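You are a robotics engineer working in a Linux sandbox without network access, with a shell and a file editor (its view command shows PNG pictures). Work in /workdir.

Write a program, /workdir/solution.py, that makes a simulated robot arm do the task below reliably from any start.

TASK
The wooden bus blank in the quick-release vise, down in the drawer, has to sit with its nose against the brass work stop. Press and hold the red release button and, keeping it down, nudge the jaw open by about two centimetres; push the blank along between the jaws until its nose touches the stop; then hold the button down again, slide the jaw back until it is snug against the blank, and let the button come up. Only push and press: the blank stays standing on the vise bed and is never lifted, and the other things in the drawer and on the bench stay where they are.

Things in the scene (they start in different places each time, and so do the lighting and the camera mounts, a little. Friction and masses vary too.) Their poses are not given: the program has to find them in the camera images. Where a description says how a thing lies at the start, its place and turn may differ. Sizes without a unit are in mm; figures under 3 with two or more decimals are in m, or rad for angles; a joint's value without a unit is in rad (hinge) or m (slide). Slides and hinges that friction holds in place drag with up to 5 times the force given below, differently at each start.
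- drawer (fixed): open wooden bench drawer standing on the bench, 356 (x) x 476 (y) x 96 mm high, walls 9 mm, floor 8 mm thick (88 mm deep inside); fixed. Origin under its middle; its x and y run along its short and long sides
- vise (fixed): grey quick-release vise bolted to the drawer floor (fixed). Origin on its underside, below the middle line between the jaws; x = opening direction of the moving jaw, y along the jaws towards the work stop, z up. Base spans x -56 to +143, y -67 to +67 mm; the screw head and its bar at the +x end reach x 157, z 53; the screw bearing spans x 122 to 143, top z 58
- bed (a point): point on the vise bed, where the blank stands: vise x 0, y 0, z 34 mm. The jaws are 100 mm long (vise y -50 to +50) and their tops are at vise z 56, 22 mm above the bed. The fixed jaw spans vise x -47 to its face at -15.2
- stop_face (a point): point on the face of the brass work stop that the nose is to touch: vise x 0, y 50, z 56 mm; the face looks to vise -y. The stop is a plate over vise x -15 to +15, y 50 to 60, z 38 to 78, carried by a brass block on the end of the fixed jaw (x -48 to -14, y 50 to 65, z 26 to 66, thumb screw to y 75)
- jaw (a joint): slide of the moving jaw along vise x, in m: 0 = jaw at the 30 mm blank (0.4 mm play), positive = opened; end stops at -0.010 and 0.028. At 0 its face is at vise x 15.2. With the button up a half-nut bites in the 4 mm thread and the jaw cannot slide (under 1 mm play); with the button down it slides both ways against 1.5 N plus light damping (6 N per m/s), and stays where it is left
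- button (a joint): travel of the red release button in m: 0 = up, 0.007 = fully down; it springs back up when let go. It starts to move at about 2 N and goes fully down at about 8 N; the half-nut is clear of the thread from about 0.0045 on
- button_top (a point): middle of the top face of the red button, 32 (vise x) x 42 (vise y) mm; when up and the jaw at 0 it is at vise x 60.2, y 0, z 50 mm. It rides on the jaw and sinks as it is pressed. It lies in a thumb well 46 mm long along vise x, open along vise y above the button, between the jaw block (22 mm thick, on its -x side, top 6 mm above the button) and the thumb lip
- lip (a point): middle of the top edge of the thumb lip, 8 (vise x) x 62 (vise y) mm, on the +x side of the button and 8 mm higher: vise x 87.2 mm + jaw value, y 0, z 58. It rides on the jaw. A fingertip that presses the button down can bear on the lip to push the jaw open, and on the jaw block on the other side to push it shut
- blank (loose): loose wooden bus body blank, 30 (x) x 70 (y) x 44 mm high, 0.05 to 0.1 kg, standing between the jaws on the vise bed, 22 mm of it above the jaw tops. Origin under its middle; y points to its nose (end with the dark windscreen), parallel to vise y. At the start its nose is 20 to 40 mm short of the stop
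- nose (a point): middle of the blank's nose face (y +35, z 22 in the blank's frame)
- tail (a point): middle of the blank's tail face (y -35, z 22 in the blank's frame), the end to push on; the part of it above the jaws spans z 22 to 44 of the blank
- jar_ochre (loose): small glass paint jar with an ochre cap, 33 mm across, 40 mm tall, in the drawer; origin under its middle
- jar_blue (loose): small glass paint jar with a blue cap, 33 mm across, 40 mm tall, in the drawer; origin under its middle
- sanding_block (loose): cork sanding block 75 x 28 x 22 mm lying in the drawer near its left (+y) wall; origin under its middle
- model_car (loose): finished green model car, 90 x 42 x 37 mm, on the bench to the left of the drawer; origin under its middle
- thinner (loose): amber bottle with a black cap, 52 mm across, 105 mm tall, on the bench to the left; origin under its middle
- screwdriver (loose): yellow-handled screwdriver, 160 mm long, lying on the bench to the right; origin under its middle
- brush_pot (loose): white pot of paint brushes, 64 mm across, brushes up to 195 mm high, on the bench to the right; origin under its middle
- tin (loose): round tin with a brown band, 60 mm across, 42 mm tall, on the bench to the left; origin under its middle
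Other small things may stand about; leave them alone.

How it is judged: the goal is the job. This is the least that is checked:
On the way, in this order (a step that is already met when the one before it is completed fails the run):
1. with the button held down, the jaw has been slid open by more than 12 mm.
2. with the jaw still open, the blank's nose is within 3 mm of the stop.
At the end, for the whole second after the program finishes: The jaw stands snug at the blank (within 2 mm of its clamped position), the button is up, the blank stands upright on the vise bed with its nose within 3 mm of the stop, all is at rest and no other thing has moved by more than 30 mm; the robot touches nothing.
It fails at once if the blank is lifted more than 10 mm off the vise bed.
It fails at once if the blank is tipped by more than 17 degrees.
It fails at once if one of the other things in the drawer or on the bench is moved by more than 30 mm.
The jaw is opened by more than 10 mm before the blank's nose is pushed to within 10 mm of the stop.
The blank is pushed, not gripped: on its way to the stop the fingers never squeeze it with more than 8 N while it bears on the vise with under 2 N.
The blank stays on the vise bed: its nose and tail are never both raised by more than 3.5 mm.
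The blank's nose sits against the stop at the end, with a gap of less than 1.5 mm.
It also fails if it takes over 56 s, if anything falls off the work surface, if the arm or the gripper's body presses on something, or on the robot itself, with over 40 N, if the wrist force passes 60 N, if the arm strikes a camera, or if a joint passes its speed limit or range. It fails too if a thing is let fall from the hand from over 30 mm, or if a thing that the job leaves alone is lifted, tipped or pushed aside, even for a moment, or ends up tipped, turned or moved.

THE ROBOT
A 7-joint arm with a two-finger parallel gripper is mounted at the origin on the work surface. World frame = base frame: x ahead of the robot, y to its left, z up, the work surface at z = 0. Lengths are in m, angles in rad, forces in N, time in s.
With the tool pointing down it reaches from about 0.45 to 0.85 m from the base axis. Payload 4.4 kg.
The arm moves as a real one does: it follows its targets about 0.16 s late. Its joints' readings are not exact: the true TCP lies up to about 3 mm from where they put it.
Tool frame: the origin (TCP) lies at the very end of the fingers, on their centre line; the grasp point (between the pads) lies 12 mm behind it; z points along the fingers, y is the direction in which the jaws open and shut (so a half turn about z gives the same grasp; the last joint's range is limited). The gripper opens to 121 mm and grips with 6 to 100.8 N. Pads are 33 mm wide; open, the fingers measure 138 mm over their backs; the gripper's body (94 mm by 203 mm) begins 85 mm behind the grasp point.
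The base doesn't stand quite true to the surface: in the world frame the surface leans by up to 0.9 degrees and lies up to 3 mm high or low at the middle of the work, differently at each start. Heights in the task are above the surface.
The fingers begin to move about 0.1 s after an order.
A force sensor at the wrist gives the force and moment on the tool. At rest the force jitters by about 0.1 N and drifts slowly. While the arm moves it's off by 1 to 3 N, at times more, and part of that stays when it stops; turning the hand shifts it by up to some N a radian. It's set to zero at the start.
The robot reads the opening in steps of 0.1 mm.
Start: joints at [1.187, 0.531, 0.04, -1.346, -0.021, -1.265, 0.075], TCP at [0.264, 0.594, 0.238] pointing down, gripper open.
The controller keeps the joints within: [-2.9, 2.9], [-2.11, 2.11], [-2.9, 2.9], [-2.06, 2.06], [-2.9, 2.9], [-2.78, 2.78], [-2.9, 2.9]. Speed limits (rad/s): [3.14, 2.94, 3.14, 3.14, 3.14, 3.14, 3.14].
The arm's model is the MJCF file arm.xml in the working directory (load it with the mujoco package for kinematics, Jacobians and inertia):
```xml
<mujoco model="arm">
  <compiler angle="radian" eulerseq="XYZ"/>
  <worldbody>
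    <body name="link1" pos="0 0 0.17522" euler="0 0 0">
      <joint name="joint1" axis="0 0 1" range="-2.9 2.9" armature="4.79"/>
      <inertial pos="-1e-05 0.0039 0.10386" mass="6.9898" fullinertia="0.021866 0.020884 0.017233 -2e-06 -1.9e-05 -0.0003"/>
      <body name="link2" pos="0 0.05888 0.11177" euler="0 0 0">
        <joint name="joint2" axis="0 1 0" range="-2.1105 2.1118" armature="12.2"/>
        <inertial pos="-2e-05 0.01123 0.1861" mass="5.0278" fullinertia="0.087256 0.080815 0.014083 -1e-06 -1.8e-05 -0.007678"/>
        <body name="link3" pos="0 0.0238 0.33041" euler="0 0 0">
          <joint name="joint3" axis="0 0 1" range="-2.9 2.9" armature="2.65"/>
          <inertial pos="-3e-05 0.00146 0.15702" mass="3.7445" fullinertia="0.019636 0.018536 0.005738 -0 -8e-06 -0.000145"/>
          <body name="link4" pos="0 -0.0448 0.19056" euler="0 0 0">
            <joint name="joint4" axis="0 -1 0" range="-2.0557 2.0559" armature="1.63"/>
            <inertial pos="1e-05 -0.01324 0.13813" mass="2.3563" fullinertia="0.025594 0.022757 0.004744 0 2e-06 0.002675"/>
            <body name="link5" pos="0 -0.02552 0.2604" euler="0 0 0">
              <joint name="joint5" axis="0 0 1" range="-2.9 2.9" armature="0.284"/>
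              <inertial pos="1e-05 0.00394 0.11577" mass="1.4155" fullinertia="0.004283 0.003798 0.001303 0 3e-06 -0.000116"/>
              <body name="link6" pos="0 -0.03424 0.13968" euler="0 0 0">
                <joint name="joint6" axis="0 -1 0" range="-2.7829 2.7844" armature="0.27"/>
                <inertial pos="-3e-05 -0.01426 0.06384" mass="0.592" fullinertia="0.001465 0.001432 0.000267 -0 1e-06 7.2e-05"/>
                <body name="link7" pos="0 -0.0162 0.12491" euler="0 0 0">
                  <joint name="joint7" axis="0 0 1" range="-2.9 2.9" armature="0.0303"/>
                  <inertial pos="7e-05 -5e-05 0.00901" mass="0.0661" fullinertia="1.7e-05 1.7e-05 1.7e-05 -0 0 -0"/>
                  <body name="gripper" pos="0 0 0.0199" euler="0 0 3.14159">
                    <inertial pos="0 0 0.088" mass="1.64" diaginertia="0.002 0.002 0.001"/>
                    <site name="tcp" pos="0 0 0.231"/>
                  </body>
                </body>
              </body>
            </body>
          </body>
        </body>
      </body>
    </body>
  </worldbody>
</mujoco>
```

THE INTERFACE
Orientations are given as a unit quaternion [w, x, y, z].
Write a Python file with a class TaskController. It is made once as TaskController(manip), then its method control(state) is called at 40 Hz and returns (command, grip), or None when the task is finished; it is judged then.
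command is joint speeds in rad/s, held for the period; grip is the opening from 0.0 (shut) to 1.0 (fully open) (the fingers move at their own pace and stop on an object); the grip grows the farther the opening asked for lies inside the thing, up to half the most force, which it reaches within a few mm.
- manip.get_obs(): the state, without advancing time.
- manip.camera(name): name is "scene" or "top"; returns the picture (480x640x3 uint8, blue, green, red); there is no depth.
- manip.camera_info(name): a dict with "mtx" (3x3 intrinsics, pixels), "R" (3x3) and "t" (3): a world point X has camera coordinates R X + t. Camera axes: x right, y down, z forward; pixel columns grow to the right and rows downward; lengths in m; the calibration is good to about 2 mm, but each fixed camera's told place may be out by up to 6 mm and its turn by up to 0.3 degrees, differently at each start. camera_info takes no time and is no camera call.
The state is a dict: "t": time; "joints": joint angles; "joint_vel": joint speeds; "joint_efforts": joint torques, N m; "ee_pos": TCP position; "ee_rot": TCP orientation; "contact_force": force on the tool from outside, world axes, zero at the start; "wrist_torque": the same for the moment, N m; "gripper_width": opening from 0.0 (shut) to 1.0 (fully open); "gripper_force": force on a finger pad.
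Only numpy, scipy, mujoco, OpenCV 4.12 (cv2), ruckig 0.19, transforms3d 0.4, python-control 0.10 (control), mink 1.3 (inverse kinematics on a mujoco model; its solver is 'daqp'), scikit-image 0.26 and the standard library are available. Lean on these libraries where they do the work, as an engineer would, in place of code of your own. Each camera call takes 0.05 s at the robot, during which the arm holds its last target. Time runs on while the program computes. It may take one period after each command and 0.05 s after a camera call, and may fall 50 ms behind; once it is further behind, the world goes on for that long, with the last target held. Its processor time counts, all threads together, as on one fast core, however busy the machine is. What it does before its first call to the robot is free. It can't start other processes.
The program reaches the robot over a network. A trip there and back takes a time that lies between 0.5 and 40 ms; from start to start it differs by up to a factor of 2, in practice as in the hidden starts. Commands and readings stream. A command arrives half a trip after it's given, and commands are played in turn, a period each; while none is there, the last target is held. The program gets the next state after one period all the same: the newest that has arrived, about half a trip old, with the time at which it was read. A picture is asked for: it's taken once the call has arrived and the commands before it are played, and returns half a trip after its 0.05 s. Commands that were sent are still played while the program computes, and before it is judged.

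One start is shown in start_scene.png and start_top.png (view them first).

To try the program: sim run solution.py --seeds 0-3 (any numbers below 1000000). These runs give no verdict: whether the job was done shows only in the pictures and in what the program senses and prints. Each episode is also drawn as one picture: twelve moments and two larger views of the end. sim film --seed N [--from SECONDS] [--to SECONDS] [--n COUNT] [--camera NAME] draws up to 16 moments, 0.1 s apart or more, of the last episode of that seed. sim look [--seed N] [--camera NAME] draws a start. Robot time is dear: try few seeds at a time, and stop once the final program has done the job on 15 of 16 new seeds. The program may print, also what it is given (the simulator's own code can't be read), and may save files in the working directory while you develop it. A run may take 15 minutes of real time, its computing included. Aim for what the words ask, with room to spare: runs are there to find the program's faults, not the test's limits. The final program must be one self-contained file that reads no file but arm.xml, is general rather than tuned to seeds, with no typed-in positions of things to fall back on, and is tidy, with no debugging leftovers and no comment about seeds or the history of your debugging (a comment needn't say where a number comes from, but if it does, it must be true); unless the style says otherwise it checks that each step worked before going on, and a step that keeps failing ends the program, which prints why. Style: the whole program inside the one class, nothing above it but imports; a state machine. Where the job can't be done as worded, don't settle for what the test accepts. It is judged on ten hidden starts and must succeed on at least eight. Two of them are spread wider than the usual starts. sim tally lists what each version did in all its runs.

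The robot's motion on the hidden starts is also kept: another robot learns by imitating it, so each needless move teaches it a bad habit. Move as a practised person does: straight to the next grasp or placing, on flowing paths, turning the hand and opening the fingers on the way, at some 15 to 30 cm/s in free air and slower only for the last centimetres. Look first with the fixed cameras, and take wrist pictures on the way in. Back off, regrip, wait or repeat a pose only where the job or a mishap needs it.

View /workdir/start_scene.png

View /workdir/start_top.png

```bash
cd /workdir; ls -la; cat arm.xml; sim --help; sim run --help; sim look --help; sim film --help; nproc; python -V
```

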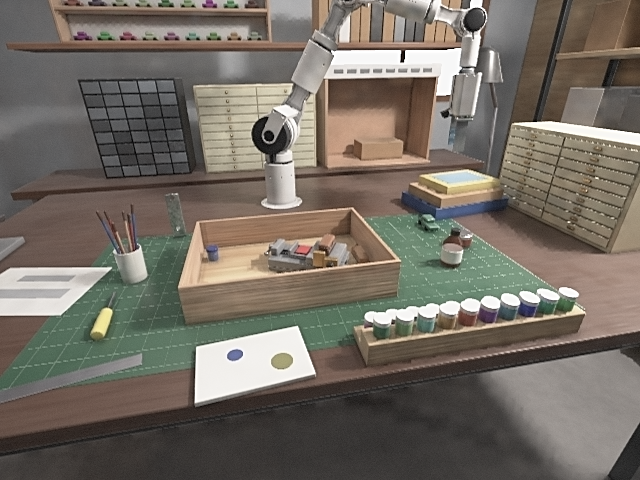

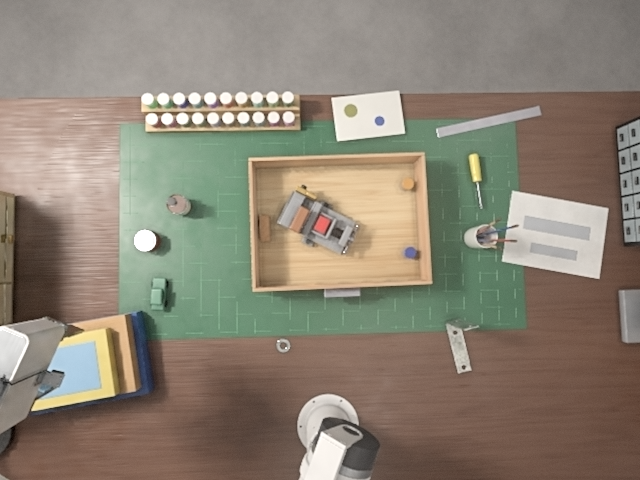

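```text
total 840
drwxr-xr-x  3 agent agent   4096 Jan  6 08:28 .
drwxr-xr-x 23 root  root    4096 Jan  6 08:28 ..
-rw-r--r--  1 agent agent   2417 Jan  1  1970 arm.xml
drwxr-xr-x  2 agent agent   4096 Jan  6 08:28 pics
-rw-r--r--  1 agent agent 462767 Jan  1  1970 start_scene.png
-rw-r--r--  1 agent agent 380622 Jan  1  1970 start_top.png
<mujoco model="arm">
  <compiler angle="radian" eulerseq="XYZ"/>
  <worldbody>
    <body name="link1" pos="0 0 0.17522" euler="0 0 0">
      <joint name="joint1" axis="0 0 1" range="-2.9 2.9" armature="4.79"/>
      <inertial pos="-1e-05 0.0039 0.10386" mass="6.9898" fullinertia="0.021866 0.020884 0.017233 -2e-06 -1.9e-05 -0.0003"/>
      <body name="link2" pos="0 0.05888 0.11177" euler="0 0 0">
        <joint name="joint2" axis="0 1 0" range="-2.1105 2.1118" armature="12.2"/>
        <inertial pos="-2e-05 0.01123 0.1861" mass="5.0278" fullinertia="0.087256 0.080815 0.014083 -1e-06 -1.8e-05 -0.007678"/>
        <body name="link3" pos="0 0.0238 0.33041" euler="0 0 0">
          <joint name="joint3" axis="0 0 1" range="-2.9 2.9" armature="2.65"/>
          <inertial pos="-3e-05 0.00146 0.15702" mass="3.7445" fullinertia="0.019636 0.018536 0.005738 -0 -8e-06 -0.000145"/>
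          <body name="link4" pos="0 -0.0448 0.19056" euler="0 0 0">
            <joint name="joint4" axis="0 -1 0" range="-2.0557 2.0559" armature="1.63"/>
            <inertial pos="1e-05 -0.01324 0.13813" mass="2.3563" fullinertia="0.025594 0.022757 0.004744 0 2e-06 0.002675"/>
            <body name="link5" pos="0 -0.02552 0.2604" euler="0 0 0">
              <joint name="joint5" axis="0 0 1" range="-2.9 2.9" armature="0.284"/>
              <inertial pos="1e-05 0.00394 0.11577" mass="1.4155" fullinertia="0.004283 0.003798 0.001303 0 3e-06 -0.000116"/>
              <body name="link6" pos="0 -0.03424 0.13968" euler="0 0 0">
                <joint name="joint6" axis="0 -1 0" range="-2.7829 2.7844" armature="0.27"/>
                <inertial pos="-3e-05 -0.01426 0.06384" mass="0.592" fullinertia="0.001465 0.001432 0.000267 -0 1e-06 7.2e-05"/>
                <body name="link7" pos="0 -0.0162 0.12491" euler="0 0 0">
                  <joint name="joint7" axis="0 0 1" range="-2.9 2.9" armature="0.0303"/>
                  <inertial pos="7e-05 -5e-05 0.00901" mass="0.0661" fullinertia="1.7e-05 1.7e-05 1.7e-05 -0 0 -0"/>
                  <body name="gripper" pos="0 0 0.0199" euler="0 0 3.14159">
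                    <inertial pos="0 0 0.088" mass="1.64" diaginertia="0.002 0.002 0.001"/>
                    <site name="tcp" pos="0 0 0.231"/>
                  </body>
                </body>
              </body>
            </body>
          </body>
        </body>
      </body>
    </body>
  </worldbody>
</mujoco>usage: sim [-h] {run,look,film,tally} ...

positional arguments:
  {run,look,film,tally}

options:
  -h, --help            show this help message and exit
usage: sim run [-h] [--seeds SEEDS] [--film] program

positional arguments:
  program

options:
  -h, --help     show this help message and exit
  --seeds SEEDS
  --film
usage: sim look [-h] [--seed SEED] [--camera CAMERA]

options:
  -h, --help       show this help message and exit
  --seed SEED
  --camera CAMERA
usage: sim film [-h] [--seed SEED] [--from START] [--to STOP] [--n N]
                [--camera CAMERA]

options:
  -h, --help       show this help message and exit
  --seed SEED
  --from START
  --to STOP
  --n N
  --camera CAMERA
4
Python 3.13.15
```

```bash
cd /workdir; python -c "
import cv2,numpy as np
a=cv2.imread('start_top.png')[170:270,260:380];b=cv2.imread('start_scene.png')[205:305,250:370]
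cv2.imwrite('/tmp/z.png',np.hstack([cv2.resize(x,None,fx=7,fy=7,interpolation=cv2.INTER_CUBIC) for x in (a,b)]))"; sim look --seed 1; sim look --seed 2 --camera top; ls pics; sim tally
```

View /tmp/z.png

```text
picture: /workdir/pics/look_1.png
picture: /workdir/pics/look_2.png
look_1.png
look_2.png
no runs yet
```

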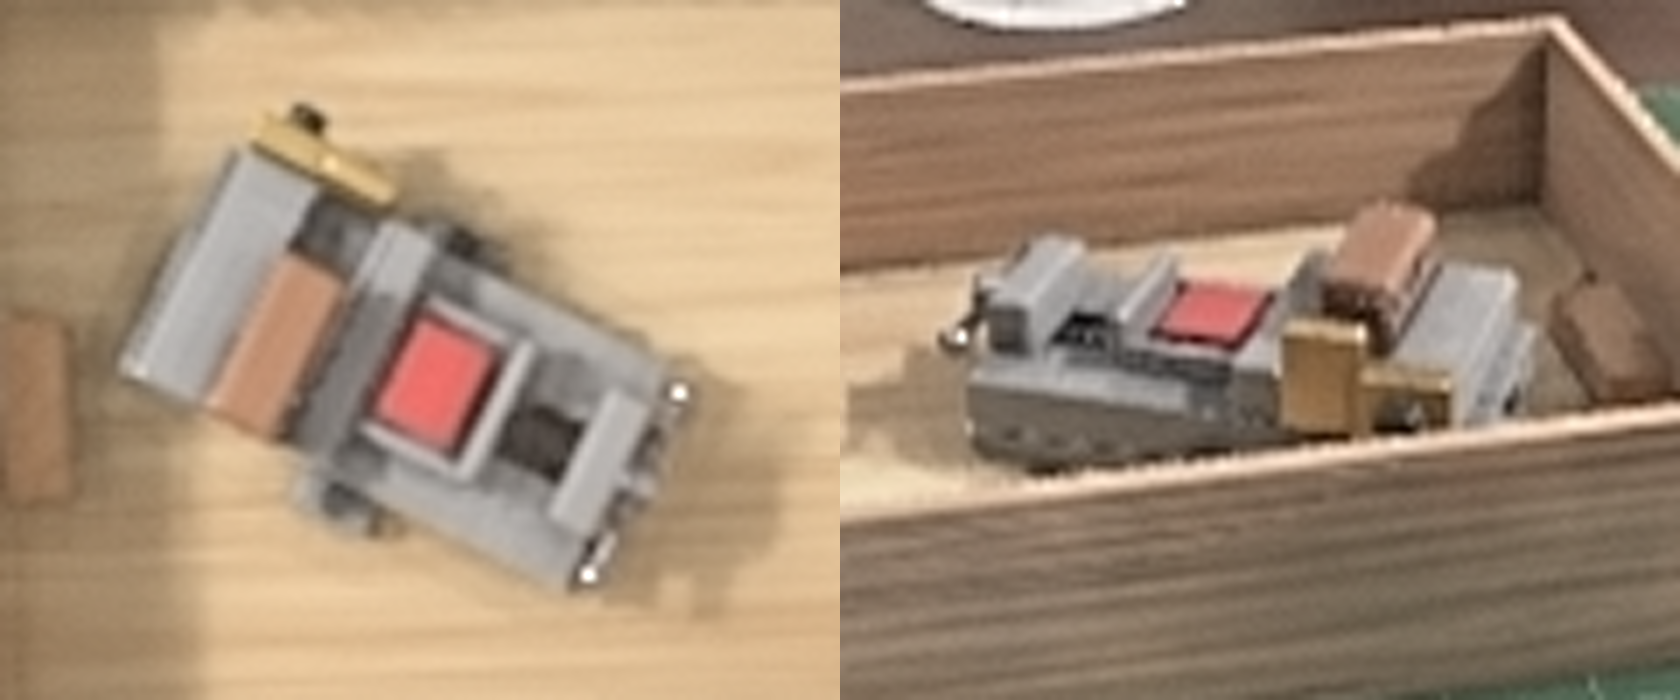

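View /workdir/pics/look_1.png

View /workdir/pics/look_2.png

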